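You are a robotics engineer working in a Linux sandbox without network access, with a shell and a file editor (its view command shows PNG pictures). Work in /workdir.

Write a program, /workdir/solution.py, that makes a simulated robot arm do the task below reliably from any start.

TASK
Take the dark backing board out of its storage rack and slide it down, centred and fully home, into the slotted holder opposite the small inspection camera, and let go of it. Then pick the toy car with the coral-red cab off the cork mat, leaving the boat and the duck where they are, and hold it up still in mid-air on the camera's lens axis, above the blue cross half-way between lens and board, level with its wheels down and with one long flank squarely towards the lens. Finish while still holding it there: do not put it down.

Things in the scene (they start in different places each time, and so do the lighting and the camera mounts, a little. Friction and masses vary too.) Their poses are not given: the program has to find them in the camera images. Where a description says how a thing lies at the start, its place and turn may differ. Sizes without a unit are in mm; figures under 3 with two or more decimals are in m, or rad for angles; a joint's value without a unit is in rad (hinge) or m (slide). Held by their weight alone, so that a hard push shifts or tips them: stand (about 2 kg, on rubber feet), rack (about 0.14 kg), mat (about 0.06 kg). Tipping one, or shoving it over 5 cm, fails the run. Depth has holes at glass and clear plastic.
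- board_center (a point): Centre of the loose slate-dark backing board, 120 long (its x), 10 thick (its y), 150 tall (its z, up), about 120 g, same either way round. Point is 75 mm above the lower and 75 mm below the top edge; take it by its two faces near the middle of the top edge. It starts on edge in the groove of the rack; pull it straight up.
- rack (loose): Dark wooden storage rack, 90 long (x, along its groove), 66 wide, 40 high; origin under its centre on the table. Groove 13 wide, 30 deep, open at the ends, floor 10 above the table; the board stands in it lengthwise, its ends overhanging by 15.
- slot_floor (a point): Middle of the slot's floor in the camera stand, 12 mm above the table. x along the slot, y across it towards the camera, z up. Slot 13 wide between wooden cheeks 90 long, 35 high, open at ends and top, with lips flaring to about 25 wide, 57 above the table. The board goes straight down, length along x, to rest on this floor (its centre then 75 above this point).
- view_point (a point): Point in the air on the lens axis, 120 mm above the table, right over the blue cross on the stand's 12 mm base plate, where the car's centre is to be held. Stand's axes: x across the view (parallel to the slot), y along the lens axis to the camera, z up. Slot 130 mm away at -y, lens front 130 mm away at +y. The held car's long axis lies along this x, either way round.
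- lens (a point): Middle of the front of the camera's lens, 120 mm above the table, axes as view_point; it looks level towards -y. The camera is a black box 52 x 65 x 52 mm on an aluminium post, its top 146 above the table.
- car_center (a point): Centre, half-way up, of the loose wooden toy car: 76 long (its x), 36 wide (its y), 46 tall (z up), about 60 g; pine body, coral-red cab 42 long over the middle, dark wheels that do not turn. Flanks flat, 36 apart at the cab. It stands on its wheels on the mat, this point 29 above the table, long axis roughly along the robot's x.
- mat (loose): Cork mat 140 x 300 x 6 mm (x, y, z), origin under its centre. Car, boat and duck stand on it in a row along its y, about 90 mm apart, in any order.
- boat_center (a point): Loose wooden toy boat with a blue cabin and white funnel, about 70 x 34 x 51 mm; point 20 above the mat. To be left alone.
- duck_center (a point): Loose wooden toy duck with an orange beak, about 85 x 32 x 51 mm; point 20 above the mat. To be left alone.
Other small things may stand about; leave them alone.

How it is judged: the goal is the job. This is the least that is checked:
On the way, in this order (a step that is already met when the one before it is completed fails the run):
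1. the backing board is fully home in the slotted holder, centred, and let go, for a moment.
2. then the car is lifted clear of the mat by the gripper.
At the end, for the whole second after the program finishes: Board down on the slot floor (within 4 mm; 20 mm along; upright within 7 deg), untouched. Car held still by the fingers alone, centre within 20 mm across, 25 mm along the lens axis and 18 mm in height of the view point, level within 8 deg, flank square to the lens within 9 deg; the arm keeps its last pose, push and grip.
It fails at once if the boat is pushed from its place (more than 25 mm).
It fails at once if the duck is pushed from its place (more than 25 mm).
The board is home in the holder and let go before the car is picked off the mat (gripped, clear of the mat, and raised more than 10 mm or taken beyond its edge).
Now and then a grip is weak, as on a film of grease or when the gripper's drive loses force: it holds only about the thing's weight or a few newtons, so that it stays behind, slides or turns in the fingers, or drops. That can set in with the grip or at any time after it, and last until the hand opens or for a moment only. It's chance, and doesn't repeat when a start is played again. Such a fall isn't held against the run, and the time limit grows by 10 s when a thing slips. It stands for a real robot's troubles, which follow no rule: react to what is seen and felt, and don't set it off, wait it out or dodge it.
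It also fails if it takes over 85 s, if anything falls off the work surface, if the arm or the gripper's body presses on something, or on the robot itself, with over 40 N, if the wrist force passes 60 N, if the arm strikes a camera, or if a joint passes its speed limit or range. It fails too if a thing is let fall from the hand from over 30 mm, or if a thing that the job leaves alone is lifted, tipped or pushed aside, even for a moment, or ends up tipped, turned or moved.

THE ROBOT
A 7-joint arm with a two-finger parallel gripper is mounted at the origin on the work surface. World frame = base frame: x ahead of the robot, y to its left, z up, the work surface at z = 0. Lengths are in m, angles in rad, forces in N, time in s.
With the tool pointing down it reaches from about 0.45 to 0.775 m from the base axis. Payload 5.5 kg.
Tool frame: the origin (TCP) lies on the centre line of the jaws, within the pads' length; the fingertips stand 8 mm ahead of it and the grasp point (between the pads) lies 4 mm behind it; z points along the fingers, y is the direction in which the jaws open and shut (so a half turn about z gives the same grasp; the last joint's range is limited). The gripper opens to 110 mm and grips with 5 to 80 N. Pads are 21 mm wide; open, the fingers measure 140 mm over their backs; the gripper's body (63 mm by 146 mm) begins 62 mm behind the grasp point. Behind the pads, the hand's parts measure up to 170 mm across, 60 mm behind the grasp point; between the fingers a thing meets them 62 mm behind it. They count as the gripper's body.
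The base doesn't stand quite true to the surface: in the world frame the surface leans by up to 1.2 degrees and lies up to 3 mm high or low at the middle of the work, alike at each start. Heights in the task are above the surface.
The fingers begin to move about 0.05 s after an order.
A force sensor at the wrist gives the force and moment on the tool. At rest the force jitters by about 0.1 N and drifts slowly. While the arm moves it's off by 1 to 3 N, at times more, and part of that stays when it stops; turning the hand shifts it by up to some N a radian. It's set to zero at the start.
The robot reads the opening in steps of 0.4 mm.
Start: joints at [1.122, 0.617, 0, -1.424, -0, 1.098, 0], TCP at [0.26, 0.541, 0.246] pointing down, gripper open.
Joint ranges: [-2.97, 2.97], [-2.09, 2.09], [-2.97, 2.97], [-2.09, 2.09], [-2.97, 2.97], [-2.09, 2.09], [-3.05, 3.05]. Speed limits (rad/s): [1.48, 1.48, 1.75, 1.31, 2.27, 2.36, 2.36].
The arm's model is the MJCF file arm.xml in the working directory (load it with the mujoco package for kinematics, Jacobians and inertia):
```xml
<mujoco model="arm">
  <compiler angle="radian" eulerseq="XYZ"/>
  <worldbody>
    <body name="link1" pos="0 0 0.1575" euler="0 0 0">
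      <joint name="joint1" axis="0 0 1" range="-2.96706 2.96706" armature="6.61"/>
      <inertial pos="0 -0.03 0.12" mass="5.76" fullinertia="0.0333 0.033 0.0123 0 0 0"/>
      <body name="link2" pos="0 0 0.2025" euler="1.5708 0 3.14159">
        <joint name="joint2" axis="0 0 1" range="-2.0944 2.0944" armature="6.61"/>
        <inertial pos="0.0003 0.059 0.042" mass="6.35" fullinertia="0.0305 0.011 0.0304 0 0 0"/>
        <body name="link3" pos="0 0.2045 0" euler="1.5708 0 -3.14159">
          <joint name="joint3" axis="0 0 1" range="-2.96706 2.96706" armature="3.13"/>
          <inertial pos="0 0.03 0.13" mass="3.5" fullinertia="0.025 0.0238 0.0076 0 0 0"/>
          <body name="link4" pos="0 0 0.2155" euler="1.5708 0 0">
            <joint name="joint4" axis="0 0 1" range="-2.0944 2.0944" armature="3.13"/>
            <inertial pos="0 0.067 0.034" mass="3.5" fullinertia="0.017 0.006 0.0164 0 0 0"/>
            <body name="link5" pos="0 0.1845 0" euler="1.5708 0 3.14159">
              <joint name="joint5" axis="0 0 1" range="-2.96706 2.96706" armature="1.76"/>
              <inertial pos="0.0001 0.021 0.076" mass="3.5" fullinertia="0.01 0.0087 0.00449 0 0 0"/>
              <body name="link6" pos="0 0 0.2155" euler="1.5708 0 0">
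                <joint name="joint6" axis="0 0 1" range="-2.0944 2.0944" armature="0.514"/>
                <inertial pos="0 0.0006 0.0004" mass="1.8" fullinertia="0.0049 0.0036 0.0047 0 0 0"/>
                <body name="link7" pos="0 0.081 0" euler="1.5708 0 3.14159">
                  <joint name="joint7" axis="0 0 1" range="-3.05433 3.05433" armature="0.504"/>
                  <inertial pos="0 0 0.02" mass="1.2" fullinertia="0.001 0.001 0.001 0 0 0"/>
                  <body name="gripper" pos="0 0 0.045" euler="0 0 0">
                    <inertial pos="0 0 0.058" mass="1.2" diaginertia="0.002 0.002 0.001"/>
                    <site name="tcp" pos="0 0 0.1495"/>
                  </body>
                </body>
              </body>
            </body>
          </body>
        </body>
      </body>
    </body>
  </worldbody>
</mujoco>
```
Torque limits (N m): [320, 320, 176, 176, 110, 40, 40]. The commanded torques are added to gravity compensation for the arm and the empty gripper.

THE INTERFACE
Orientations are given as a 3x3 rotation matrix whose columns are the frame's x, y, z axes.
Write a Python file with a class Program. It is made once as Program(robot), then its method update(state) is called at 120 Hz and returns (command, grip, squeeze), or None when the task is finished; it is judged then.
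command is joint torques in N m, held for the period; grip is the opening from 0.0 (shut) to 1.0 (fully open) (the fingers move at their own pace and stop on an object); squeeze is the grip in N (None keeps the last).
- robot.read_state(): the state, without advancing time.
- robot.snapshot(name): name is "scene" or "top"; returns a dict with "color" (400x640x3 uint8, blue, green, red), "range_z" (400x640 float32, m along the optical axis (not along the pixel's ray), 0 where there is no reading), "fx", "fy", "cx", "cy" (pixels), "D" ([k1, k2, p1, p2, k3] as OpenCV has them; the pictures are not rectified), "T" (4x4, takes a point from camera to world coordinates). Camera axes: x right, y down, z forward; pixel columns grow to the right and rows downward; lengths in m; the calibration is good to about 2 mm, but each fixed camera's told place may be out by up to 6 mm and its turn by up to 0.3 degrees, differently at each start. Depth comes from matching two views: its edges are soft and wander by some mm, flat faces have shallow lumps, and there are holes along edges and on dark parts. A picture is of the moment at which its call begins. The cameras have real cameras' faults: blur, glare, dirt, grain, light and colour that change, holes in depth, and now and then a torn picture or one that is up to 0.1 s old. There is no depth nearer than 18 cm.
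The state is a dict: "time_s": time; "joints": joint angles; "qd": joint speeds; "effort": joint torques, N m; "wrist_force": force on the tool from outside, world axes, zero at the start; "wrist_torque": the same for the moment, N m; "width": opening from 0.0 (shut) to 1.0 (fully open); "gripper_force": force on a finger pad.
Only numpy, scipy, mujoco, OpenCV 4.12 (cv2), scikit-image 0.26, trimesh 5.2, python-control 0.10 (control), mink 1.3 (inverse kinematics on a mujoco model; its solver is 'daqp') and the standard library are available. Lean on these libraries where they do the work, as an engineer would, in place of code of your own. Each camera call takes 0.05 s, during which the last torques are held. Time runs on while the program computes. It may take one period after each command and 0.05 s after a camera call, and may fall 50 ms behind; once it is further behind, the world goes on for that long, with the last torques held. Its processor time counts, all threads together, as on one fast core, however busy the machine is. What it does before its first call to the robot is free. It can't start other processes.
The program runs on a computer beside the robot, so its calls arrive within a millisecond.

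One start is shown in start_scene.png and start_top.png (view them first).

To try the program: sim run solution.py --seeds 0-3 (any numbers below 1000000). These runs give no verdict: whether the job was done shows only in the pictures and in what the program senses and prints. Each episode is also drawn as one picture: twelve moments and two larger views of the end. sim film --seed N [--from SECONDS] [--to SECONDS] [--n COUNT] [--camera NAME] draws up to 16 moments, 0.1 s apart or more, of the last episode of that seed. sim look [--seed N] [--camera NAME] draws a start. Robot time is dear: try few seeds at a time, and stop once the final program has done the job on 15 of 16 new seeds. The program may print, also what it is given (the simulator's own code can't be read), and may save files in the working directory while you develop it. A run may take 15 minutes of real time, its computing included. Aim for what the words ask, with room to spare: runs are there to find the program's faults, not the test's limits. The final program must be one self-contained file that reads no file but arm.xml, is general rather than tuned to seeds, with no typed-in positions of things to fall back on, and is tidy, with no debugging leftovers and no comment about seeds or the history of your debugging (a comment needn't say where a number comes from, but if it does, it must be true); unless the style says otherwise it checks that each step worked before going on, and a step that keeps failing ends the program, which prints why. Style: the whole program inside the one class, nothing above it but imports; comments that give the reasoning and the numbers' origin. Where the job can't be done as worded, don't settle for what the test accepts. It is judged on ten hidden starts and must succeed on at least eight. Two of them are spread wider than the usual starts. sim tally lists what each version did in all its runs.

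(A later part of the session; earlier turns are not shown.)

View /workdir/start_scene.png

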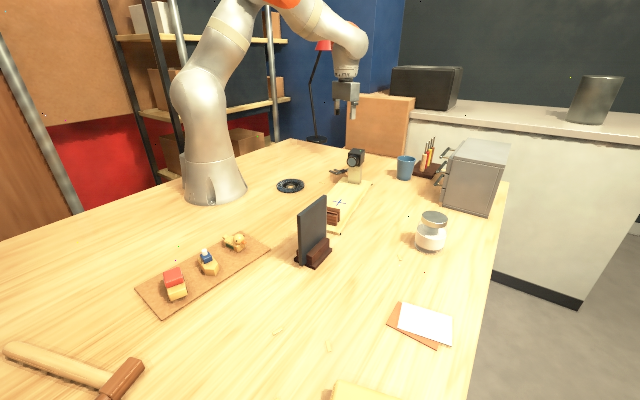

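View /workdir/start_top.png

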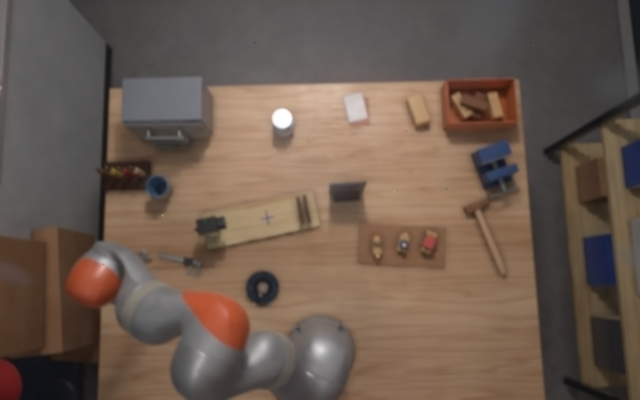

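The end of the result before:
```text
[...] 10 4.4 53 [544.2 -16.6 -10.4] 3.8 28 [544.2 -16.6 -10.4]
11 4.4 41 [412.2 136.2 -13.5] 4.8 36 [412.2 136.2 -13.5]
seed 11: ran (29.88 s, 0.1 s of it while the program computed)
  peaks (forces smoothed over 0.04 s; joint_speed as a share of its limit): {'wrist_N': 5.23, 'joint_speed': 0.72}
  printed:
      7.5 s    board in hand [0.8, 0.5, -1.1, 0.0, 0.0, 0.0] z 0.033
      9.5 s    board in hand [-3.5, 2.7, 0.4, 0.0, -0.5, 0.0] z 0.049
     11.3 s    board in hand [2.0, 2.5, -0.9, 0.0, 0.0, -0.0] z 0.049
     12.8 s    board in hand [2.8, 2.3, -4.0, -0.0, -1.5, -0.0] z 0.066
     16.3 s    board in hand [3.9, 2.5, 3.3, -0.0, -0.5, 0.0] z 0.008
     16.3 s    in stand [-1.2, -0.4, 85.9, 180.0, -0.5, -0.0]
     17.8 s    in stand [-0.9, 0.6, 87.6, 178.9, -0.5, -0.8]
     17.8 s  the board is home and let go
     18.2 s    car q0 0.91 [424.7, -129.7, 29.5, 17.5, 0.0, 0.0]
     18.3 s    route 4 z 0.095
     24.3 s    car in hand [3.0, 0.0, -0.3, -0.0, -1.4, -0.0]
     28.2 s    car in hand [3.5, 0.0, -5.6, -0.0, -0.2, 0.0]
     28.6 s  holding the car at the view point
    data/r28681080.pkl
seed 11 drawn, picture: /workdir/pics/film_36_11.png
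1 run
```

```bash
cd /workdir; wc -l solution.py; sed -n 1,470p solution.py
```

```bash
cd /workdir; sed -n '471,$p' solution.py; awk 'length>100{print FILENAME": "FNR": "length}' solution.py
```

```text
1022 solution.py
import cv2
import mink
import mujoco
import numpy as np
from scipy import ndimage
from scipy.optimize import least_squares
from scipy.spatial import KDTree
from scipy.spatial.transform import Rotation


class Program:
    """Moves the backing board into its holder, then holds the toy car before the lens.

    The job is one generator that yields once per control period; update() servos the arm to
    the tool pose it leaves in self.target. Poses are 4x4 matrices in the table frame: z = 0 is
    the surface, x and y are as the scene camera sees them. Looking at the gripper ties that
    frame to the robot, which cancels the error in the camera's told place.
    """

    class Failure(Exception):
        """A step cannot be done; the message says why."""

    # Shapes are unions of boxes (x0, x1, y0, y1, z0, z1), written in mm. Sizes are the task's,
    # apart from these, measured in depth pictures: the stand's plate, post, lens barrel and
    # cheek thickness, the car's body and wheels, the gripper housing's depth and height. The
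    # wrist is only a rough bound.
    BOARD = np.array([[-60, 60, -5, 5, -75, 75]]) / 1e3
    CAR = np.array([[-21, 21, -18, 18, 5, 23], [-38, 38, -18, 18, -17, 5],      # cab, body
                    [-29, -17, -18, 18, -23, -17], [17, 29, -18, 18, -23, -17]]) / 1e3   # wheels
    STAND = np.array([                      # origin on the table under the middle of the slot
        [-45, 45, -18.5, 18.5, 12, 54],     # holder
        [-65, 65, -45, 355, 0, 12],         # plate
        [-24, 24, 299, 335, 12, 94],        # post
        [-26, 26, 285, 350, 94, 146],       # camera
        [-19, 19, 260, 285, 101, 139]]) / 1e3   # lens barrel
    HOUSING = np.array([[-25, 25, -73, 73, -138.5, -66]]) / 1e3     # in the tool frame
    WRIST = np.array([[-55, 55, -55, 55, -215, -139], [-85, 85, -85, 85, -350, -215]]) / 1e3
    SLOT_FLOOR, LIP_TOP = 0.012, 0.057
    VIEW_POINT = (0.0, 0.130, 0.120)        # in the stand's frame
    MAX_OPENING = 0.110
    SPEED_LIMITS = np.array([1.48, 1.48, 1.75, 1.31, 2.27, 2.36, 2.36])

    DT = 1 / 120
    TRAVEL_Z = 0.235    # empty fingertips pass 65 mm over the tallest thing, the board
    CELL = 0.004        # plan-view grid, about one pixel of the top camera
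    TRIES = 5
    SQUEEZE = 40.0      # some 30 times the board's weight, and harmless to wood

    # ------------------------------------------------------------------ control loop

    def __init__(self, robot):
        self.model = mujoco.MjModel.from_xml_path("arm.xml")
        self.model.opt.gravity[:] = 0       # the robot compensates gravity itself
        self.model.opt.disableflags |= mujoco.mjtDisableBit.mjDSBL_CONSTRAINT
        self.data = mujoco.MjData(self.model)
        self.ik = mink.Configuration(self.model)
        self.tool_task = mink.FrameTask("tcp", "site", 1.0, 0.3, lm_damping=1e-3)
        # The spare degree of freedom is used to keep joint 3 at zero, so the elbow stays up.
        self.elbow_task = mink.PostureTask(self.model, cost=[0, 0, 0.02, 0, 0, 0, 0])
        self.elbow_task.set_target(np.zeros(7))
        self.limits = [mink.ConfigurationLimit(self.model, min_distance_from_limits=0.015)]

        self.robot = robot
        self.state = robot.read_state()
        self.ik.update(self.state["joints"])
        self.speed, self.accel, self.bias = np.zeros(7), np.zeros(7), np.zeros(7)
        self.force, self.slow_force = np.zeros(3), np.zeros(3)
        self.table = np.eye(4)              # table frame -> world
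        self.target = self.tool_in_world(self.state["joints"])
        self.opening = self.MAX_OPENING
        self.busy, self.omega = False, 25.0
        self.parked = self.target.copy()    # here the arm hides nothing from either camera
        self.cameras = {}
        self.stand = None                   # the stand's pose
        self.clutter = None                 # points of the things that stay where they are
        self.before_pick = None             # the scene with the board home and the car on the mat
        self.steps = self.job()

    def update(self, state):
        self.state = state
        self.force += 0.3 * (state["wrist_force"] - self.force)              # over 0.03 s
        self.slow_force += 0.07 * (state["wrist_force"] - self.slow_force)   # over 0.12 s
        try:
            next(self.steps)
        except StopIteration:
            return None
        except self.Failure as why:
            print(f"Gave up at {self.now():.1f} s: {why}")
            return None
        return self.servo(), self.opening / self.MAX_OPENING, self.SQUEEZE

    def step_towards(self, arm, target, top_speed=np.inf):
        """Advances a configuration by one step of inverse kinematics; returns the joint speeds."""
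        self.tool_task.set_target(mink.SE3.from_matrix(target))
        speed = mink.solve_ik(arm, [self.tool_task, self.elbow_task], self.DT, "daqp",
                              damping=1e-6, limits=self.limits)
        speed /= max(1.0, np.max(np.abs(speed) / top_speed))
        arm.integrate_inplace(speed, self.DT)
        return speed

    def servo(self):
        """Tracks the target by computed torque with a PID correction."""
        before = self.ik.q.copy()
        # The servo can overshoot a sudden cap by about a tenth of the limit.
        speed = self.step_towards(self.ik, self.target, 0.78 * self.SPEED_LIMITS)
        self.accel += 0.4 * (np.clip((speed - self.speed) / self.DT, -12, 12) - self.accel)
        self.speed = speed

        # While pictures are taken and fitted a torque is held for up to about 0.15 s, which only
        # a soft loop survives. It stiffens again gradually, so as not to jolt the load. The
        # integral term is for the load's weight, so it learns only while the speed is steady.
        self.omega = omega = 6.0 if self.busy else min(self.omega + 1.0, 25.0)
        error = before - self.state["joints"]
        if omega > 20 and np.abs(self.accel).max() < 0.2:
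            self.bias += 3.0 * omega ** 2 * error * self.DT
        self.data.qpos[:], self.data.qvel[:] = self.state["joints"], speed
        self.data.qacc[:] = (self.accel + self.bias + omega ** 2 * error
                             + 1.6 * omega * (speed - self.state["qd"]))
        mujoco.mj_inverse(self.model, self.data)
        return self.data.qfrc_inverse.copy()

    def now(self):
        return self.state["time_s"]

    def say(self, text):
        print(f"{self.now():5.1f} s  {text}")

    def width(self):
        return self.state["width"] * self.MAX_OPENING

    def holds(self, thickness):
        return abs(self.width() - thickness) < 0.004

    def firm(self, thickness):
        return self.holds(thickness) and self.state["gripper_force"] > self.SQUEEZE / 2

    # ------------------------------------------------------------------ geometry

    @staticmethod
    def pose(position=(0, 0, 0), yaw=0.0, pitch=0.0, roll=0.0):
        pose = np.eye(4)
        pose[:3, :3] = Rotation.from_euler("ZYX", [yaw, pitch, roll]).as_matrix()
        pose[:3, 3] = position
        return pose

    @staticmethod
    def local(points, pose):
        return (points - pose[:3, 3]) @ pose[:3, :3]

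    @staticmethod
    def at_height(pose, z):
        pose = pose.copy()
        pose[2, 3] = z
        return pose

    @staticmethod
    def gap(a, b):
        """Distance and angle between two poses."""
        turn = Rotation.from_matrix(a[:3, :3].T @ b[:3, :3]).magnitude()
        return np.linalg.norm(a[:3, 3] - b[:3, 3]), turn

    @staticmethod
    def distance(points, shape):
        """Signed distance of points from a union of boxes."""
        out = np.maximum(shape[:, 0::2, None] - points.T, points.T - shape[:, 1::2, None])
        outside = np.sqrt((np.maximum(out, 0) ** 2).sum(1))
        return (outside + np.minimum(out.max(1), 0)).min(0)

    def tool_in_world(self, joints):
        self.data.qpos[:] = joints
        mujoco.mj_kinematics(self.model, self.data)
        pose = np.eye(4)
        pose[:3, :3], pose[:3, 3] = self.data.site_xmat[0].reshape(3, 3), self.data.site_xpos[0]
        return pose

    def tool(self):
        return np.linalg.inv(self.table) @ self.tool_in_world(self.state["joints"])

    def aim(self):
        return np.linalg.inv(self.table) @ self.target

    def hand_shape(self, opening=None):
        """Housing and fingers (21 wide, 15 thick, tips 8 ahead), by default as they are now."""
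        w = (self.width() if opening is None else opening) / 2
        return np.vstack([self.HOUSING, [-0.0105, 0.0105, w, w + 0.015, -0.066, 0.008],
                          [-0.0105, 0.0105, -w - 0.015, -w, -0.066, 0.008]])

    def outline(self, shape, pose=np.eye(4)):
        """Points through a shape, at most 24 mm apart: closer than height_map's thinnest thing."""
        grids = [np.meshgrid(*(np.linspace(a, b, 2 + int((b - a) / 0.024))
                               for a, b in box.reshape(3, 2))) for box in shape]
        points = np.hstack([np.reshape(grid, (3, -1)) for grid in grids]).T
        return self.local(points, np.linalg.inv(pose))

    def cells(self, points):
        """Indices into a plan-view grid of 2 m by 2 m round the base."""
        return tuple(np.clip((points[:, :2] + 1) / self.CELL, 0, 499).astype(int).T)

    def height_map(self, points):
        """The height of things in plan view, each grown by 12 mm all round; -1 where free."""
        heights = np.full((500, 500), -1, "f4")
        np.maximum.at(heights, self.cells(points), points[:, 2])
        return cv2.dilate(heights, np.ones((7, 7)))

    def intrusion(self, heights, outline, *tools):
        """How far points fixed to the tool dip into things along a route; negative if clear."""
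        depths = []
        for tool in self.trace(tools):
            points = outline @ tool[:3, :3].T + tool[:3, 3]
            depths.append((heights[self.cells(points)] - points[:, 2]).max())
        return max(depths)

    # ------------------------------------------------------------------ motion

    def wait(self, seconds):
        end = self.now() + seconds
        while self.now() < end:
            yield

    @staticmethod
    def polar(pose):
        """Radius, bearing and height of a tool pose, and its attitude relative to the bearing."""
        bearing = np.arctan2(pose[1, 3], pose[0, 3])
        turn = Rotation.from_matrix(pose[:3, :3] @ np.diag([-1.0, 1, -1]))
        yaw, pitch, roll = (Rotation.from_euler("z", -bearing) * turn).as_euler("ZYX")
        return np.array([np.hypot(*pose[:2, 3]), bearing, pose[2, 3], yaw, pitch, roll])

    def from_polar(self, r, bearing, z, yaw, pitch, roll):
        place = (r * np.cos(bearing), r * np.sin(bearing), z)
        return self.pose(place, bearing + yaw, pitch, roll) @ np.diag([-1.0, 1, -1, 1])

    def move(self, *goals, speed=0.3, stop=None):
        """Moves the tool through poses, rounding the corners; returns False if stop() ends it.

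        Legs are minimum-jerk arcs about the base, as a chord would cut into the zone the arm
        cannot reach. Each leg starts when the one before it has 6 % of its way left.
        """
        points = np.array([self.polar(pose) for pose in (self.aim(), *goals)])
        legs = np.diff(points, axis=0)
        length = np.linalg.norm(legs[:, :3] * [1, points[:, 0].max(), 1], axis=1)
        # Peak speed is 1.9 times the mean. These spans keep the joints within about 3/4 of their
        # speed limits and the acceleration under 1.2 m/s^2, which adds little to a load's weight.
        spans = np.max([length / speed, np.sqrt(5 * length) + 0.05, np.abs(legs[:, 1]) / 0.55,
                        np.abs(legs[:, 3]) / 0.9 + np.abs(legs[:, 4:]).max(1) / 0.5], axis=0)
        starts = np.r_[0, np.cumsum(0.8 * spans[:-1])]
        t, pace = 0.0, 1.0
        while t < (starts + spans).max():
            # Inertia and the sensor's errors change the force more slowly than a collision does.
            bump = np.linalg.norm(self.force - self.slow_force) > 15
            if bump or (stop and stop()):
                yield from self.brake()
                if not stop:
                    raise self.Failure("the hand ran into something")
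                return False
            # Near full stretch the elbow needs more speed than the spans allow for: slow the clock.
            share = np.max(np.abs(self.speed) / self.SPEED_LIMITS)
            pace = np.clip(pace + np.clip(0.5 * (0.72 - share), -0.05, 0.02), 0.2, 1.0)
            t += pace * self.DT
            u = np.clip((t - starts) / spans, 0, 1)
            done = u ** 3 * (10 - 15 * u + 6 * u * u)
            self.target = self.table @ self.from_polar(*(points[0] + done @ legs))
            yield
        yield from self.wait(0.05)
        miss, turn = self.gap(self.tool(), goals[-1])
        if miss > 0.008 or turn > 0.05:
            raise self.Failure(f"the arm cannot reach its goal ({miss * 1e3:.0f} mm short)")
        return True

    def rise(self, z, stop=None):
        """Lifts the tool straight up to a height, unless it is there already."""
        aim = self.aim()
        return aim[2, 3] >= z or (yield from self.move(self.at_height(aim, z), stop=stop))

    def trace(self, tools):
        """Poses about 15 mm or 0.1 rad apart along the route that move() takes through tools."""
        yield tools[0]
        for a, b in zip(tools, tools[1:]):
            length, turn = self.gap(a, b)
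            steps = np.linspace(self.polar(a), self.polar(b), 2 + int(max(length / 0.015, turn / 0.1)))
            yield from (self.from_polar(*step) for step in steps[1:])

    def can_follow(self, *tools):
        """Whether the joints' ranges let the tool go from here through these poses."""
        arm = mink.Configuration(self.model, self.ik.q)
        for tool in self.trace([self.aim(), *tools]):
            for _ in range(2):
                self.step_towards(arm, self.table @ tool)
            if np.linalg.norm(self.tool_task.compute_error(arm)) > 0.005:
                return False
        return True

    def brake(self):
        joints, speed = self.ik.q.copy(), self.speed.copy()
        for share in np.linspace(1, 0, 2 + int(np.abs(speed).max() * 25)):
            joints += share * speed * self.DT
            self.target = self.tool_in_world(joints)
            yield

    def press_down(self, z, speed, limit, yielding=False):
        """Lowers the tool towards a height, and returns True if it meets limit newtons first.

        If yielding, it gives way to forces along the jaws' axis, so that a chamfer can guide it.
        """
        yield from self.wait(0.2)
        zero = self.slow_force.copy()       # the sensor's offset changes with the hand's pose
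        up, across, rate = self.table[:3, 2], self.target[:3, 1].copy(), 0.0
        while (left := self.aim()[2, 3] - z) > 0:
            force = self.force - zero
            if force @ up > limit:
                return True
            rate = min(rate + 0.3 * self.DT, speed, 0.006 + np.sqrt(0.4 * left))
            self.target[:3, 3] -= up * rate * self.DT * np.clip(1.3 - force @ up / limit, 0.3, 1)
            if yielding:
                side = force @ across       # under 1.5 N is within the sensor's error
                self.target[:3, 3] += across * 0.003 * (side - np.clip(side, -1.5, 1.5)) * self.DT
            yield
        return False

    def open_hand(self, opening):
        self.opening = opening
        end = self.now() + 1.0
        while self.width() < opening - 0.003:
            if self.now() > end:
                raise self.Failure("the fingers do not open")
            yield

    def close_hand(self, thickness):
        """Closes gently, so as not to bat the thing aside; True if it is firmly held."""
        self.opening = self.width()
        while self.opening > max(thickness - 0.004, 0):
            self.opening = max(self.opening - 0.06 * self.DT, 0)
            yield
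        self.opening = 0.0
        yield from self.wait(0.2)
        return self.firm(thickness)

    def plan_grasp(self, start, goal, height):
        """Returns the tool's pose in a thing's frame, jaws across its y, and the goal pose.

        The grasp point is height above the centre. Of the half turns of hand and thing, that
        with the least wrist turn is taken, and the hand leans about the jaws' axis only if the
        wrist (0.2755 m behind the tool point) would otherwise be too near or too far: 0.425 to
        0.78 m from the base axis keeps the elbow inside its range and short of straight.
        """
        options = []
        for lean in np.radians([0, 6, -6, 12, -12]):
            for half_turn in (0, np.pi):
                grasp = (self.pose((0, 0, height), half_turn, np.pi + lean)
                         @ self.pose((0, 0, 0.004)))
                for end in (goal, goal @ self.pose(yaw=np.pi)):
                    tools = [start @ grasp, end @ grasp]
                    reach = np.array([np.hypot(*(t[:2, 3] - 0.2755 * t[:2, 2])) for t in tools])
                    strain = np.abs(reach - np.clip(reach, 0.425, 0.78)).sum()
                    yaws = np.array([self.polar(t)[3] for t in (self.aim(), *tools)])
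                    cost = (1e3 * strain + 10 * abs(lean) + 0.3 * abs(yaws[1] - yaws[0])
                            + abs(yaws[2] - yaws[1]) + 100 * (np.abs(yaws[1:]).max() > 2.8))
                    options.append((cost, grasp, end))
        return min(options, key=lambda option: option[0])[1:]

    # ------------------------------------------------------------------ seeing

    def think(self, work, *args):
        """Runs a slow call with the arm at rest under the soft servo."""
        self.busy = True
        yield
        result = work(*args)
        yield
        self.busy = False
        return result

    def look(self, name="scene"):
        """A view made from three pictures, so that a torn one is outvoted."""
        yield from self.wait(0.15)          # a picture may be 0.1 s old
        shots = []
        for _ in range(3):
            shots.append((yield from self.think(self.robot.snapshot, name)))
        return (yield from self.think(self.make_view, name, shots))

    def make_view(self, name, shots):
        def middle(a, b, c):
            return np.maximum(np.minimum(a, b), np.minimum(np.maximum(a, b), c))

        depth = middle(*(shot["range_z"] for shot in shots))
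        if name not in self.cameras:
            self.cameras[name] = self.level_camera(shots[0], depth)
        camera = self.cameras[name]
        # Soft depth edges leave streaks along the line of sight: drop what is seen at a slope
        # of over 4 (76 degrees), which includes the rims of holes.
        slope = cv2.magnitude(*np.gradient(depth)) * float(shots[0]["fx"])
        x, y, z = (camera["eye"][k] + camera["rays"][..., k] * depth for k in range(3))
        keep = np.flatnonzero((slope < 4 * depth) & (z > 0.004) & (z < 0.45)
                              & (x > 0.1) & (x < 0.95) & (np.abs(y) < 0.7))
        # Coral is red over equal green and blue; pine and orange have more green than blue.
        blue, green, red = cv2.split(middle(*(shot["color"] for shot in shots)).astype("i2"))
        coral = red - green - np.abs(green - blue)
        return dict(camera, depth=depth, coral=coral, tool=self.tool(), pixels=keep,
                    points=np.c_[x.flat[keep], y.flat[keep], z.flat[keep]])

    def level_camera(self, shot, depth):
        """Pixel rays and eye point in the table frame, from the table's plane in one view."""
        matrix = np.array([[shot["fx"], 0, shot["cx"]], [0, shot["fy"], shot["cy"]], [0, 0, 1]])
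        size = depth.shape[::-1]
        x, y = cv2.initInverseRectificationMap(matrix, shot["D"], np.eye(3), np.eye(3), size,
                                               cv2.CV_32FC1)
        rays, told = np.dstack([x, y, np.ones_like(x)]), shot["T"]
        points = (rays * depth[..., None])[::3, ::3].reshape(-1, 3) @ told[:3, :3].T + told[:3, 3]
        radius = np.hypot(points[:, 0], points[:, 1])
        points = points[(points[:, 0] > 0.2) & (radius < 0.85) & (np.abs(points[:, 2]) < 0.03)]
        if len(points) < 500:
            raise self.Failure("a camera does not see the table")
        terms, flat = np.c_[points[:, :2], np.ones(len(points))], slice(None)
        for band in (0.010, 0.005, 0.004, 0.003, 0.003):
            plane = np.linalg.lstsq(terms[flat], points[flat, 2], rcond=None)[0]
            flat = np.abs(terms @ plane - points[:, 2]) < band
        pose = np.linalg.inv(self.plane_frame(plane)) @ told
        return dict(plane=plane, pose=pose, matrix=matrix, eye=pose[:3, 3].astype("f4"),
                    rays=rays @ pose[:3, :3].T.astype("f4"))

    def plane_frame(self, plane):
        return self.pose((0, 0, plane[2]), pitch=-np.arctan(plane[0]), roll=np.arctan(plane[1]))

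    def near(self, points, shape, pose, margin):
        """The points within margin of a shape's surface."""
        span = np.linalg.norm(np.abs(shape).max(0).reshape(3, 2).max(1)) + margin
        points = points[np.abs(points[:, 1] - pose[1, 3]) < span]
        points = points[np.abs(points[:, 0] - pose[0, 3]) < span]
        return points[self.distance(self.local(points, pose), shape) < margin]

    def fit(self, points, shape, pose, free, gates=(0.015, 0.005)):
        """Moves a shape onto points. Of its own axes, free names the shifts (xyz) and turns (XYZ)."""
        index = ["xyzXYZ".index(axis) for axis in free]

        def step(values):
            full, change = np.zeros(6), np.eye(4)
            full[index] = values
            change[:3, 3] = full[:3]
            change[:3, :3] = cv2.Rodrigues(10 * full[3:])[0]    # turns as arcs at 0.1 m
            return change

        for gate in gates:
            close = self.local(self.near(points, shape, pose, gate), pose)
            if len(close) < 20:
                break
            close = close[::1 + len(close) // 1200]
            # The small pull towards the guess holds any direction that the points leave free.
            found = least_squares(
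                lambda v: np.r_[self.distance(self.local(close, step(v)), shape), 0.3 * v],
                np.zeros(len(index)), loss="cauchy", f_scale=gate / 3, x_scale=0.003,
                ftol=1e-3, max_nfev=12)
            pose = pose @ step(found.x)
        return pose

    def render(self, view, shape, pose):
        """The picture's window round a shape, and the depth of each of its boxes in it (or inf)."""
        bounds = np.c_[shape[:, 0::2].min(0), shape[:, 1::2].max(0)]
        corners = np.array(np.meshgrid(*bounds)).reshape(3, -1).T @ pose[:3, :3].T + pose[:3, 3]
        pixels = self.local(corners, view["pose"]) @ view["matrix"].T
        pixels = np.maximum(pixels[:, :2] / pixels[:, 2:], 0).astype(int)
        (u0, v0), (u1, v1) = pixels.min(0), pixels.max(0) + 1
        rays = view["rays"][v0:v1, u0:u1].reshape(-1, 3) @ pose[:3, :3]
        eye, depths = self.local(view["eye"], pose), []
        for box in shape:
            a, b = (box[0::2] - eye) / rays, (box[1::2] - eye) / rays
            enter, leave = np.minimum(a, b).max(1), np.maximum(a, b).min(1)
            depths.append(np.where(enter < leave, enter, np.inf))
        return np.s_[v0:v1, u0:u1], np.array(depths)

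    def agreement(self, view, shape, pose, tolerance=0.007):
        """Of the pixels a shape would fill, the share that show it; hidden ones don't count.
```

```text
        Returns 0 if fewer than a fifth of them can be seen.
        """
        window, depths = self.render(view, shape, pose)
        hit, depth = depths.min(0), view["depth"][window].ravel()
        points = view["eye"] + view["rays"][window].reshape(-1, 3) * depth[:, None]
        on = np.abs(self.distance(self.local(points, pose), shape)) < tolerance
        filled = np.isfinite(hit)
        shown, through = (filled & on).sum(), (filled & ~on & (depth > hit)).sum()
        return shown / (shown + through) if shown > filled.sum() / 5 else 0.0

    def blobs(self, points, bridge=2):
        """Index arrays of the groups of points in plan view, joined over gaps under bridge cells."""
        if not len(points):
            return []
        cells = ((points[:, :2] - points[:, :2].min(0)) / self.CELL).astype(int)
        grid = np.zeros(cells.max(0) + 1, bool)
        grid[tuple(cells.T)] = True
        labels = ndimage.label(ndimage.maximum_filter(grid, bridge), np.ones((3, 3)))[0]
        labels = labels[tuple(cells.T)]
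        return [np.flatnonzero(labels == k) for k in np.flatnonzero(np.bincount(labels) >= 12)]

    def tall_things(self, view):
        """Centre, length, width and yaw of things about as tall as the board or the camera."""
        points = view["points"]
        points = points[(points[:, 2] > 0.11) & (points[:, 2] < 0.18)]
        for blob in self.blobs(points):
            centre, (a, b), angle = cv2.minAreaRect(points[blob, :2].astype("f4"))
            yield np.array(centre), max(a, b), min(a, b), np.radians(angle + 90 * (b > a))

    def seen_heights(self, view, points):
        """The height of whatever a view shows in the direction of each point."""
        pixels = self.local(points, view["pose"]) @ view["matrix"].T
        u, v = np.round(pixels[:, :2] / pixels[:, 2:]).astype(int).T
        u, v = np.clip(u, 0, view["depth"].shape[1] - 1), np.clip(v, 0, view["depth"].shape[0] - 1)
        return view["eye"][2] + view["rays"][v, u, 2] * view["depth"][v, u]

    def find_stand(self, view):
        """Swings the stand's height profile round each camera-sized thing in a view."""
        x, y = (g.ravel() for g in np.meshgrid(np.arange(-0.08, 0.081, 0.01),
                                               np.arange(-0.06, 0.25, 0.008)))
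        covers = [(x > b[0]) & (x < b[1]) & (y > b[2]) & (y < b[3]) for b in self.STAND]
        profile = np.max(np.array(covers) * self.STAND[:, 5:], axis=0)
        samples, back = np.c_[x, y, np.minimum(profile, 0.04)], self.pose((0, -0.305, 0))
        best = (np.inf, None)
        for centre, length, width, _ in self.tall_things(view):
            if not (0.04 < length < 0.12 and 0.025 < width < 0.08):
                continue
            for yaw in np.radians(np.arange(0, 360, 3)):
                pose = self.pose((*centre, 0), yaw) @ back
                seen = self.seen_heights(view, self.local(samples, np.linalg.inv(pose)))
                errors = np.minimum(np.abs(seen - samples[:, 2]), 0.02)
                shown = seen < 0.065        # anything taller only hides that part
                misfit = errors[shown].mean() if shown.mean() > 0.5 else np.inf
                if misfit < best[0]:
                    best = (misfit, pose)
        return best[1] if best[0] < 0.007 else None

    def fit_stand(self, points, guess, gates=(0.025, 0.010, 0.005)):
        points = points[(points[:, 2] < 0.009) | (points[:, 2] > 0.017)]    # not the plate's top
        return self.fit(points, self.STAND, guess, "xyZ", gates)

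    def find_board(self, scene, *others):
        """The pose of the board standing free, found by its size and checked in the scene view."""
        points = scene["points"][scene["points"][:, 2] > 0.062]     # above rack and holder
        for view in (scene, *others):
            for centre, length, width, yaw in self.tall_things(view):
                if not (0.085 < length < 0.15 and width < 0.04):
                    continue
                pose = self.pose((*centre, 0.085), yaw)
                pose = self.fit(points, self.BOARD, pose, "xyZ", (0.025, 0.008))
                pose = self.fit_board(scene, points, pose, "yXZ")
                if pose is not None:
                    return pose
        return None

    def fit_board(self, view, points, guess, free):
        """Fits the board's plane, then its outline in that plane; None if it is not there."""
        near = self.local(self.near(points, self.BOARD, guess, 0.012), guess)
        if len(near) < 40:
            return None
        # A thin slab would fit with either face on the points, so unless it is seen edge-on
        # its far face is moved out of the way.
        eye, shape = self.local(view["eye"], guess), self.BOARD.copy()
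        if abs(eye[1]) > 0.2 * abs(eye[0]):
            shape[0, 2 if eye[1] > 0 else 3] *= 8
            guess = guess @ self.pose((0, np.median(near[:, 1]) - 0.005 * np.sign(eye[1]), 0))
        pose = self.fit(points, shape, guess, free, (0.006, 0.004))

        slab = self.local(points, pose)
        slab = slab[(np.abs(slab) < [0.12, 0.008, 0.14]).all(1)][:, ::2]
        blobs = self.blobs(slab, 4)         # the dark face has holes
        if not blobs:
            return None
        x, z = slab[max(blobs, key=len)].T
        turns = np.radians(np.arange(-25, 25.1, 0.5))[:, None]
        u, v = x * np.cos(turns) - z * np.sin(turns), x * np.sin(turns) + z * np.cos(turns)
        left, right = np.percentile(u, [0.5, 99.5], axis=1)
        top = np.percentile(v, 99.7, axis=1)    # the lower edge may be hidden
        near_end = right if eye[0] > 0 else left
        if abs(eye[1]) < 0.3 * abs(eye[0]):
            # Edge-on, the points form an L: take the turn that puts them on the top and near end.
            off = np.minimum(np.abs(u - near_end[:, None]), np.abs(v - top[:, None]))
            k = np.argmin(np.minimum(off, 0.01).mean(1))
        else:
            k = np.argmin(np.ptp(u, axis=1) * np.ptp(v, axis=1))    # the tightest rectangle
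        along = (left[k] + right[k]) / 2        # the two ends blur alike
        if abs(eye[1]) < 0.45 * abs(eye[0]) or right[k] - left[k] < 0.1:
            along = near_end[k] - 0.060 * np.sign(eye[0])
        # Blur takes about 1 mm off the top edge, which is 75 mm above the centre.
        pose = pose @ self.pose(pitch=turns[k, 0]) @ self.pose((along, 0, top[k] - 0.074))
        return pose if self.agreement(view, self.BOARD, pose) > 0.8 else None

    def beside_hand(self, view, tool, floor):
        """The points round the hand that are above floor and not the hand's own."""
        points = view["points"][view["points"][:, 2] > floor]
        points = points[np.linalg.norm(points[:, :2] - tool[:2, 3], axis=1) < 0.13]
        return points[self.distance(self.local(points, tool), self.hand_shape()) > 0.005]

    def board_in_hand(self, view, expected):
        return self.fit_board(view, self.beside_hand(view, view["tool"], 0.062), expected, "y")

    def car_in_hand(self, view, grasp):
        """How the car is displaced from its place in the grasp; None if it cannot be seen."""
        tool = self.fit(view["points"], self.hand_shape(), view["tool"], "xyz", (0.008, 0.004))
        expected = tool @ np.linalg.inv(grasp)
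        points = self.beside_hand(view, tool, expected[2, 3] - 0.032)
        points = points[(np.abs(self.local(points, expected)) < [0.05, 0.023, 0.04]).all(1)]
        best = (0.0, None)
        for slide in (0.0, 0.008, 0.016, 0.024):
            pose = self.fit(points, self.CAR, expected @ self.pose((0, 0, -slide)), "xzY", (0.008,))
            on = (np.abs(self.distance(self.local(points, pose), self.CAR)) < 0.003).sum()
            score = on * self.agreement(view, self.CAR, pose, 0.004)
            if on >= 40 and score > 1.1 * best[0]:      # a near tie goes to the lesser slide
                best = (score, np.linalg.inv(expected) @ pose)
        return best[1]

    def calibrate(self, view):
        """Shifts the table frame so that the gripper is seen where the joints put it."""
        seen = self.fit(view["points"], self.hand_shape(), view["tool"], "xyz", (0.018, 0.008, 0.004))
        shift = seen[:3, 3] - view["tool"][:3, 3]
        if np.linalg.norm(shift) > 0.02 or self.agreement(view, self.HOUSING, seen) < 0.8:
            return False
        self.table = self.table @ self.pose(-shift)
        return True

    def low_things(self, view, known=None):
        """The points of each thing about the car's size, the most coral first.

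        Given a height map of the known things, only what has appeared since is returned.
        """
        z = view["points"][:, 2]
        low = (z > 0.018) & (z < 0.1)
        if known is not None:
            low &= z > known[self.cells(view["points"])] + 0.012
        points, coral = view["points"][low], view["coral"].flat[view["pixels"][low]]
        things, upper = [], points[points[:, 2] > 0.026]
        for blob in self.blobs(upper):
            core = upper[blob]
            if 0.025 < np.ptp(core[:, :2], axis=0).max() < 0.11 and core[:, 2].max() < 0.07:
                own = ((points[:, :2] > core[:, :2].min(0) - 0.006)
                       & (points[:, :2] < core[:, :2].max(0) + 0.006)).all(1)
                things.append((np.percentile(coral[own], 85), points[own]))
        return [thing for _, thing in sorted(things, key=lambda thing: -thing[0])]

    def fit_car(self, view, points, quarters):
        """Score (up to 1) and pose of the car on a thing, rolled by so many quarter turns."""
        half_height = 0.018 if quarters % 2 else 0.023
        upper = points[points[:, 2] > np.percentile(points[:, 2], 95) - 0.007]
        centre = np.median(upper, axis=0) - [0, 0, half_height]
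        # Its far side is not seen, so the true centre may lie some way off sideways.
        few, roll = points[::1 + len(points) // 150], quarters * np.pi / 2
        turns = [self.pose(centre, yaw) for yaw in np.radians(np.arange(-90, 90, 15))]
        shifts = [self.pose((0, side, 0), roll=roll) for side in np.linspace(-0.012, 0.012, 5)]
        guesses = [turn @ shift for turn in turns for shift in shifts]
        guesses.sort(key=lambda guess: np.minimum(
            np.abs(self.distance(self.local(few, guess), self.CAR)), 0.006).sum())
        poses = [self.fit(points, self.CAR, guess, "xyzY" if quarters % 2 else "xyzZ", (0.010, 0.004))
                 for guess in guesses[:2]]
        return max(((self.car_score(view, points, pose), pose) for pose in poses
                    if -0.006 < pose[2, 3] - half_height < 0.018),  # on the table, mat or plate
                   key=lambda fit: fit[0], default=(0.0, None))

    def car_score(self, view, points, pose):
        """How well the shape fits, less up to 0.3 if the cab is not more coral than the body."""
        window, depths = self.render(view, self.CAR, pose)
        coral, part = view["coral"][window].ravel(), depths.argmin(0)
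        filled = np.isfinite(depths.min(0))
        cab, body = coral[filled & (part == 0)], coral[filled & (part == 1)]
        red = np.mean(cab > np.percentile(body, 80)) if len(cab) and len(body) else 0.0
        explained = np.mean(np.abs(self.distance(self.local(points, pose), self.CAR)) < 0.004)
        return explained * self.agreement(view, self.CAR, pose, 0.004) - 0.3 * (1 - red)

    def standing_things(self, view):
        """Points of all that the hand could hit, without stray specks; higher up is only the arm."""
        z = view["points"][:, 2]
        points = view["points"][(z > 0.022) & (z < 0.2)]
        return points[KDTree(points).query(points, [5], distance_upper_bound=0.01)[0][:, 0] < 0.01]

    # ------------------------------------------------------------------ the job

    def job(self):
        board = yield from self.survey()
        yield from self.mount_board(board)
        yield from self.present_car()

    def survey(self):
        """Finds the table, the stand and the clutter, and returns the board's pose."""
        for _ in range(self.TRIES):
            self.cameras.clear()
            top, scene = (yield from self.look("top")), (yield from self.look())
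            guess = yield from self.think(self.find_stand, top)
            if guess is None:
                guess = yield from self.think(self.find_stand, scene)
            board = yield from self.think(self.find_board, scene, top)
            if guess is not None and board is not None:
                break
        else:
            raise self.Failure("cannot find the " + ("stand" if guess is None else "board"))
        # The two cameras' tilt errors are independent, so their mean plane is the better one.
        self.table = self.plane_frame((top["plane"] + scene["plane"]) / 2)
        self.stand = yield from self.think(self.fit_stand, scene["points"], guess)

        # The stand, seen by both, brings the top camera into line with the scene camera.
        from_top = yield from self.think(self.fit_stand, top["points"], guess)
        shift = (self.stand - from_top)[:3] @ (*self.VIEW_POINT, 1)
        self.cameras["top"]["eye"] += shift
        self.cameras["top"]["pose"][:3, 3] += shift
        points = (yield from self.think(self.standing_things, top)) + shift
        self.clutter = points[self.distance(self.local(points, board), self.BOARD) > 0.022]
        return board

    def board_is_home(self, board):
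        """The slot has 3 mm of play; a board that is not in it stands 35 mm or more too high."""
        along, across, height = self.local(board[:3, 3], self.stand)
        return (abs(along) < 0.009 and abs(across) < 0.008 and board[2, 2] > np.cos(np.radians(6.5))
                and abs(height - self.SLOT_FLOOR - 0.075) < 0.008)

    def board_goal(self):
        return self.stand @ self.pose((0, 0, self.SLOT_FLOOR + 0.075))

    def mount_board(self, board):
        for _ in range(self.TRIES):
            start = self.pose(board[:3, 3], np.arctan2(board[1, 0], board[0, 0]))
            # The grasp is 50 mm down from the top edge, 12 short of the palm: a board that is
            # carried low and slides then lands while it is still between the fingers.
            grasp, _ = self.plan_grasp(start, self.board_goal(), 0.025)
            tool = start @ grasp
            self.opening = 0.045
            yield from self.move(self.at_height(tool, self.TRAVEL_Z),
                                 self.at_height(tool, tool[2, 3] + 0.09), speed=0.4)
            if not (yield from self.think(self.calibrate, (yield from self.look()))):
                self.say("the gripper was not recognised; looking again")
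                continue
            yield from self.move(self.at_height(tool, tool[2, 3] + 0.068))
            if not (yield from self.press_down(tool[2, 3], 0.08, 6)):
                yield from self.handle_board(grasp)
            yield from self.open_hand(0.045)
            yield from self.rise(self.TRAVEL_Z)
            for _ in range(2):
                board = yield from self.think(self.find_board, (yield from self.look()))
< truncated lines 261-306 >
...      seen = yield from self.think(self.board_in_hand, view, expected)
            if seen is None or weak():
                return view, None
            # A board that has not moved reads within about 8 mm along, 6 in height and 3 degrees.
            along, _, height = np.abs(self.local(seen[:3, 3], expected))
            moved = along > 0.015 or height > 0.008 or self.gap(seen, expected)[1] > np.radians(6)
            return view, None if moved else seen

        def goal():
            ends = [self.board_goal() @ self.pose(yaw=yaw) @ grasp for yaw in (0, np.pi)]
            return min(ends, key=lambda end: abs(self.polar(end)[3] - self.polar(self.aim())[3])
                       + 10 * (abs(self.polar(end)[3]) > 2.8))

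        # First 20 mm, which leaves it guided by the 30 mm groove should it stay behind.
        if not (yield from self.rise(self.aim()[2, 3] + 0.02, weak)):
            return False
        if (yield from inspect())[1] is None:
            return False

        # Then across, 9 mm over what is in the way, to a stop 70 mm short of the slot.
        if np.linalg.norm((goal() - self.aim())[:2, 3]) > 0.08:
            short = self.pose(-0.07 * self.stand[:3, 1]) @ goal()
            short[:2, 3] *= max(1.0, 0.44 / np.hypot(*short[:2, 3]))    # within the arm's reach
            tallest = yield from self.think(
                self.intrusion, self.height_map(self.clutter), self.outline(self.BOARD, held),
                self.at_height(self.aim(), on_table), self.at_height(short, on_table))
            # The top camera's blur lowers narrow things; toys and lips are 57 mm high.
            tallest = max(tallest, self.LIP_TOP) if tallest > 0.048 else 0.040
            if not (yield from self.rise(on_table + tallest + 0.009, weak)):
                return False
            short[2, 3] = self.aim()[2, 3]
            for unloading in (0.8, 1.0, np.inf):    # N; the board weighs 1.2, but alarms may be false
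                yield from self.wait(0.25)
                zero = self.slow_force[2]
                there = yield from self.move(
                    short, speed=0.2, stop=lambda: weak() or self.slow_force[2] - zero > unloading)
                if weak() or (yield from inspect())[1] is None:
                    return False
                if there:
                    break

        # Last over the lips, where board and holder are seen side by side and errors cancel.
        if not ((yield from self.rise(on_table + self.LIP_TOP + 0.009, weak))
                and (yield from self.move(self.at_height(goal(), self.aim()[2, 3]), stop=weak))):
            return False
        view, seen = yield from inspect()
        if seen is None:
            return False
        points = self.near(view["points"], self.STAND, self.stand, 0.012)
        points = points[self.distance(self.local(points, seen), self.BOARD) > 0.008]
        stand = yield from self.think(self.fit_stand, points, self.stand, (0.010, 0.005))
        self.stand = self.fit(points[points[:, 2] > 0.02], self.STAND[:1], stand, "y", (0.004,))
        offset = seen[:3, 3] - (view["tool"] @ held)[:3, 3]
        yield from self.move(self.at_height(self.pose(-offset) @ goal(), self.aim()[2, 3]))
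        return True

    def spot_car(self):
        """The first look for the car, on its wheels; all else in view is noted as clutter."""
        for _ in range(self.TRIES):
            view = yield from self.look()
            score, car = 0.0, None
            for thing in (yield from self.think(self.low_things, view))[:6]:
                fit = yield from self.think(self.fit_car, view, thing, 0)
                score, car = max((score, car), fit, key=lambda fit: fit[0])
                if score > 0.8:
                    break
            if score > 0.65:                # the car scores about 0.9, boat and duck under 0.5
                points = np.vstack([(yield from self.think(self.standing_things, view)), self.clutter])
                self.clutter = points[self.distance(self.local(points, car), self.CAR) > 0.016]
                self.before_pick = view
                return car
            yield from self.move(np.linalg.inv(self.table) @ self.parked, speed=0.4)
        raise self.Failure("cannot find the car")

    def recover_car(self, heights):
        """Finds the car after a slip and, if it has fallen over, stands it on its wheels again."""
        for _ in range(self.TRIES):
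            yield from self.rise(self.TRAVEL_Z)
            view, fits = (yield from self.look()), []
            for thing in (yield from self.think(self.low_things, view, heights))[:2]:
                for quarters in (0, 1, -1, 2):
                    fit = yield from self.think(self.fit_car, view, thing, quarters)
                    fits.append((*fit, quarters))
            score, car, quarters = max(fits, key=lambda fit: fit[0], default=(0, None, 0))
            if score > 0.65 and quarters == 0:
                return car
            if score <= 0.65:
                # Hidden or askew. The top camera is too blurred to tell which way up it is,
                # but shows its long axis, which is enough to bring it into the open.
                yield from self.move(np.linalg.inv(self.table) @ self.parked, speed=0.4)
                things = yield from self.think(self.low_things, (yield from self.look("top")), heights)
                if not things:
                    continue
                points = max(things, key=len)
                centre, axis = cv2.PCACompute(points[:, :2].astype(float), None)
                z = max(np.percentile(points[:, 2], 90) - 0.020, 0.023)
                car, quarters = self.pose((*centre[0], z), np.arctan2(axis[0, 1], axis[0, 0])), 0
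            yield from self.turn_car(heights, car, quarters)
        raise self.Failure("the car could not be found and stood on its wheels again")

    def open_places(self, heights, car):
        """Level poses, lengthwise to the base, where the hand has room to lean; nearest first."""
        hand = self.outline(np.vstack([self.hand_shape(0.1), self.WRIST]))
        room = self.outline(np.array([[-0.06, 0.06, -0.04, 0.04, 0, 0]]))
        places = [self.pose((r * np.cos(bearing), r * np.sin(bearing), 0), bearing)
                  for r in (0.52, 0.56, 0.6, 0.64, 0.68, 0.72) for bearing in np.arange(-0.8, 0.5, 0.07)]
        for place in sorted(places, key=lambda place: self.gap(place, car)[0]):
            # Bare table (the mat is 6 mm thick) that the scene camera has in sight. The hand is
            # tried 10 mm too low, which leaves room for the car to end up a little off.
            ground = self.seen_heights(self.before_pick, self.local(room, np.linalg.inv(place)))
            if np.percentile(np.abs(ground), 90) < 0.0035 and all(
                    self.intrusion(heights, hand, self.at_height(place, 0.008)
                                   @ self.pose(yaw=np.pi / 2, pitch=np.pi + lean)) < -0.005
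                    for lean in (-np.pi / 4, np.pi / 4)):
                yield place

    def plan_turn(self, heights, car, quarters):
        """Tool poses to take the car by its ends and put it down in the open, and the height between.

        Leaning 45 degrees one way at the pick and the other way at the put rolls it a quarter
        turn towards upright. Where there is no room to lean, it is only moved.
        """
        hand = self.outline(np.vstack([self.hand_shape(0.1), self.WRIST]))
        # The pads go on the ends of the body, 5 mm below the centre.
        body = self.pose(car[:3] @ (0, 0, -0.005, 1), np.arctan2(car[1, 0], car[0, 0]))
        place = yield from self.think(next, self.open_places(heights, car), None)
        if place is None:
            raise self.Failure("there is no open place to stand the car up in")
        for roll in {0: [0], 1: [-1, 0], -1: [1, 0], 2: [1, -1, 0]}[quarters]:
            lean = roll * np.pi / 4
            # Height of the body's middle when put down: 18 mm on a side or on the wheels.
            rest = 0.018 if roll else body[2, 3]
            for hand_turn, car_turn in ((1, 0), (-1, 0), (1, np.pi), (-1, np.pi)):
                grasp = self.pose(yaw=hand_turn * np.pi / 2, pitch=np.pi)
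                pick = body @ self.pose(roll=-lean) @ grasp
                put = self.at_height(place, rest) @ self.pose(yaw=car_turn, roll=lean) @ grasp
                if roll and self.intrusion(heights, hand, pick) > -0.005:
                    break
                load = np.vstack([hand, self.outline(self.CAR, np.linalg.inv(pick) @ car)])
                low = [self.at_height(tool, 0.06) for tool in (pick, put)]
                z = 0.06 + max((yield from self.think(self.intrusion, heights, load, *low)) + 0.012, 0)
                route = [self.at_height(pick, self.TRAVEL_Z), pick, self.at_height(pick, z),
                         self.at_height(put, z), put]
                if (yield from self.think(self.can_follow, *route)):
                    return pick, put, z
        raise self.Failure("the fallen car is out of reach")

    def turn_car(self, heights, car, quarters):
        self.say("the car is not standing free on its wheels; taking it by its ends")
        pick, put, z = yield from self.plan_turn(heights, car, quarters)
        self.check_room(heights, pick)
        self.opening = 0.1
        yield from self.move(self.at_height(pick, self.TRAVEL_Z), speed=0.35)
        yield from self.move(self.at_height(pick, pick[2, 3] + 0.05))
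        if (not (yield from self.press_down(pick[2, 3], 0.05, 4))
                and (yield from self.close_hand(0.076))):
            way = (self.at_height(pick, z), self.at_height(put, z),
                   self.at_height(put, put[2, 3] + 0.015))
            if (yield from self.move(*way, speed=0.2, stop=lambda: not self.holds(0.076))):
                yield from self.press_down(put[2, 3] - 0.015, 0.03, 4)
        yield from self.open_hand(0.1)

    def check_room(self, heights, tool):
        if self.intrusion(heights, self.outline(self.HOUSING), tool) > 0:
            raise self.Failure("the car is too close to something tall for the hand to fit")

    def car_route(self, heights, grasp, start, end):
        """Tool poses from above start to above end, by the lowest route: a fall is then short.

        The ways tried are straight, and round either end of the board (60 mm from the axis).
        """
        def beside(x, y):
            return self.pose(self.stand[:3, :3] @ (x, y - self.VIEW_POINT[1], 0)) @ end

        load = np.vstack([self.outline(self.hand_shape(0.036)),
                          self.outline(self.CAR, np.linalg.inv(grasp))])
        routes = []
        for way in [[]] + [[beside(x, -0.09), beside(x, 0.12)] for x in (0.13, -0.13)]:
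            if all(0.43 < np.hypot(*tool[:2, 3]) < 0.76 for tool in way):
                # At this height the wheels pass 14 mm over the other toys.
                tools = [self.at_height(tool, 0.095) for tool in (start, *way, end)]
                dip = yield from self.think(self.intrusion, heights, load, *tools)
                z = 0.095 + max(dip + 0.018, 0)
                routes.append((z + 0.01 * len(way), [self.at_height(tool, z) for tool in tools]))
        return min(routes, key=lambda route: route[0])[1]

    def car_sits_well(self, grasp, degrees):
        """True or False by feel and sight; None if the grip feels firm but the car is hidden."""
        shift = yield from self.think(self.car_in_hand, (yield from self.look()), grasp)
        if not self.firm(0.036):
            return False
        if shift is None:
            return None
        # An unmoved car reads within about 4 mm and 8 degrees.
        distance, turn = self.gap(shift, np.eye(4))
        return bool(distance < 0.008 and turn < np.radians(degrees))

    def carry_car(self, grasp, route, end):
        """From closing the jaws to holding the car at the view point; False if it has slipped."""
        def weak():
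            return not self.firm(0.036)

        def dropped():
            return not self.holds(0.036)

        if not ((yield from self.close_hand(0.036))
                and (yield from self.rise(self.aim()[2, 3] + 0.015, weak))
                and (yield from self.car_sits_well(grasp, 20)) is not False
                and (yield from self.rise(route[0][2, 3], weak))):
            return False
        # From here the next safe place to set it down is the plate under the view point.
        if not (yield from self.move(*route[1:], end, speed=0.22, stop=dropped)):
            return False
        well = yield from self.car_sits_well(grasp, 9)
        if not well and self.firm(0.036):   # the board may hide it: look again above its top edge
            yield from self.rise(end[2, 3] + 0.04)
            well = yield from self.car_sits_well(grasp, 10)
            yield from self.move(end)
        yield from self.wait(0.4)           # for the servo to stiffen and the arm to settle
        return bool(well) and self.firm(0.036)

    def present_car(self):
        car = yield from self.spot_car()
        heights = self.height_map(self.clutter)
        for _ in range(self.TRIES):
            # Gripped 5 mm above its centre the car hangs level, and the pads pass between its wheels.
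            grasp, goal = self.plan_grasp(car, self.stand @ self.pose(self.VIEW_POINT), 0.005)
            tool, end = car @ grasp, goal @ grasp
            self.check_room(heights, tool)
            route = yield from self.car_route(heights, grasp, tool, end)

            self.opening = 0.052            # 8 mm each side, as the other toys stand close
            yield from self.move(self.at_height(tool, self.TRAVEL_Z),
                                 self.at_height(tool, tool[2, 3] + 0.048))
            if not (yield from self.press_down(tool[2, 3], 0.05, 4)):
                if (yield from self.carry_car(grasp, route, end)):
                    self.say("holding the car at the view point")
                    return
                self.say("the grip on the car is weak or has slipped; taking it afresh")
                if self.holds(0.036):
                    # Down where it came from or on the plate, and 3 mm more to make sure of it.
                    at_end = self.gap(self.aim(), end)[0] < 0.02
                    rest = self.SLOT_FLOOR + 0.023 + grasp[2, 3] if at_end else tool[2, 3]
                    yield from self.press_down(rest - 0.003, 0.05, 4)
                yield from self.open_hand(0.052)
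            car = yield from self.recover_car(heights)
        raise self.Failure("the car could not be brought to the view point")
solution.py: 279: 103
solution.py: 430: 102
solution.py: 482: 101
solution.py: 609: 102
solution.py: 647: 102
solution.py: 664: 101
solution.py: 734: 101
solution.py: 807: 102
solution.py: 843: 103
solution.py: 866: 103
solution.py: 881: 105
solution.py: 893: 102
solution.py: 916: 103
solution.py: 1001: 102
```

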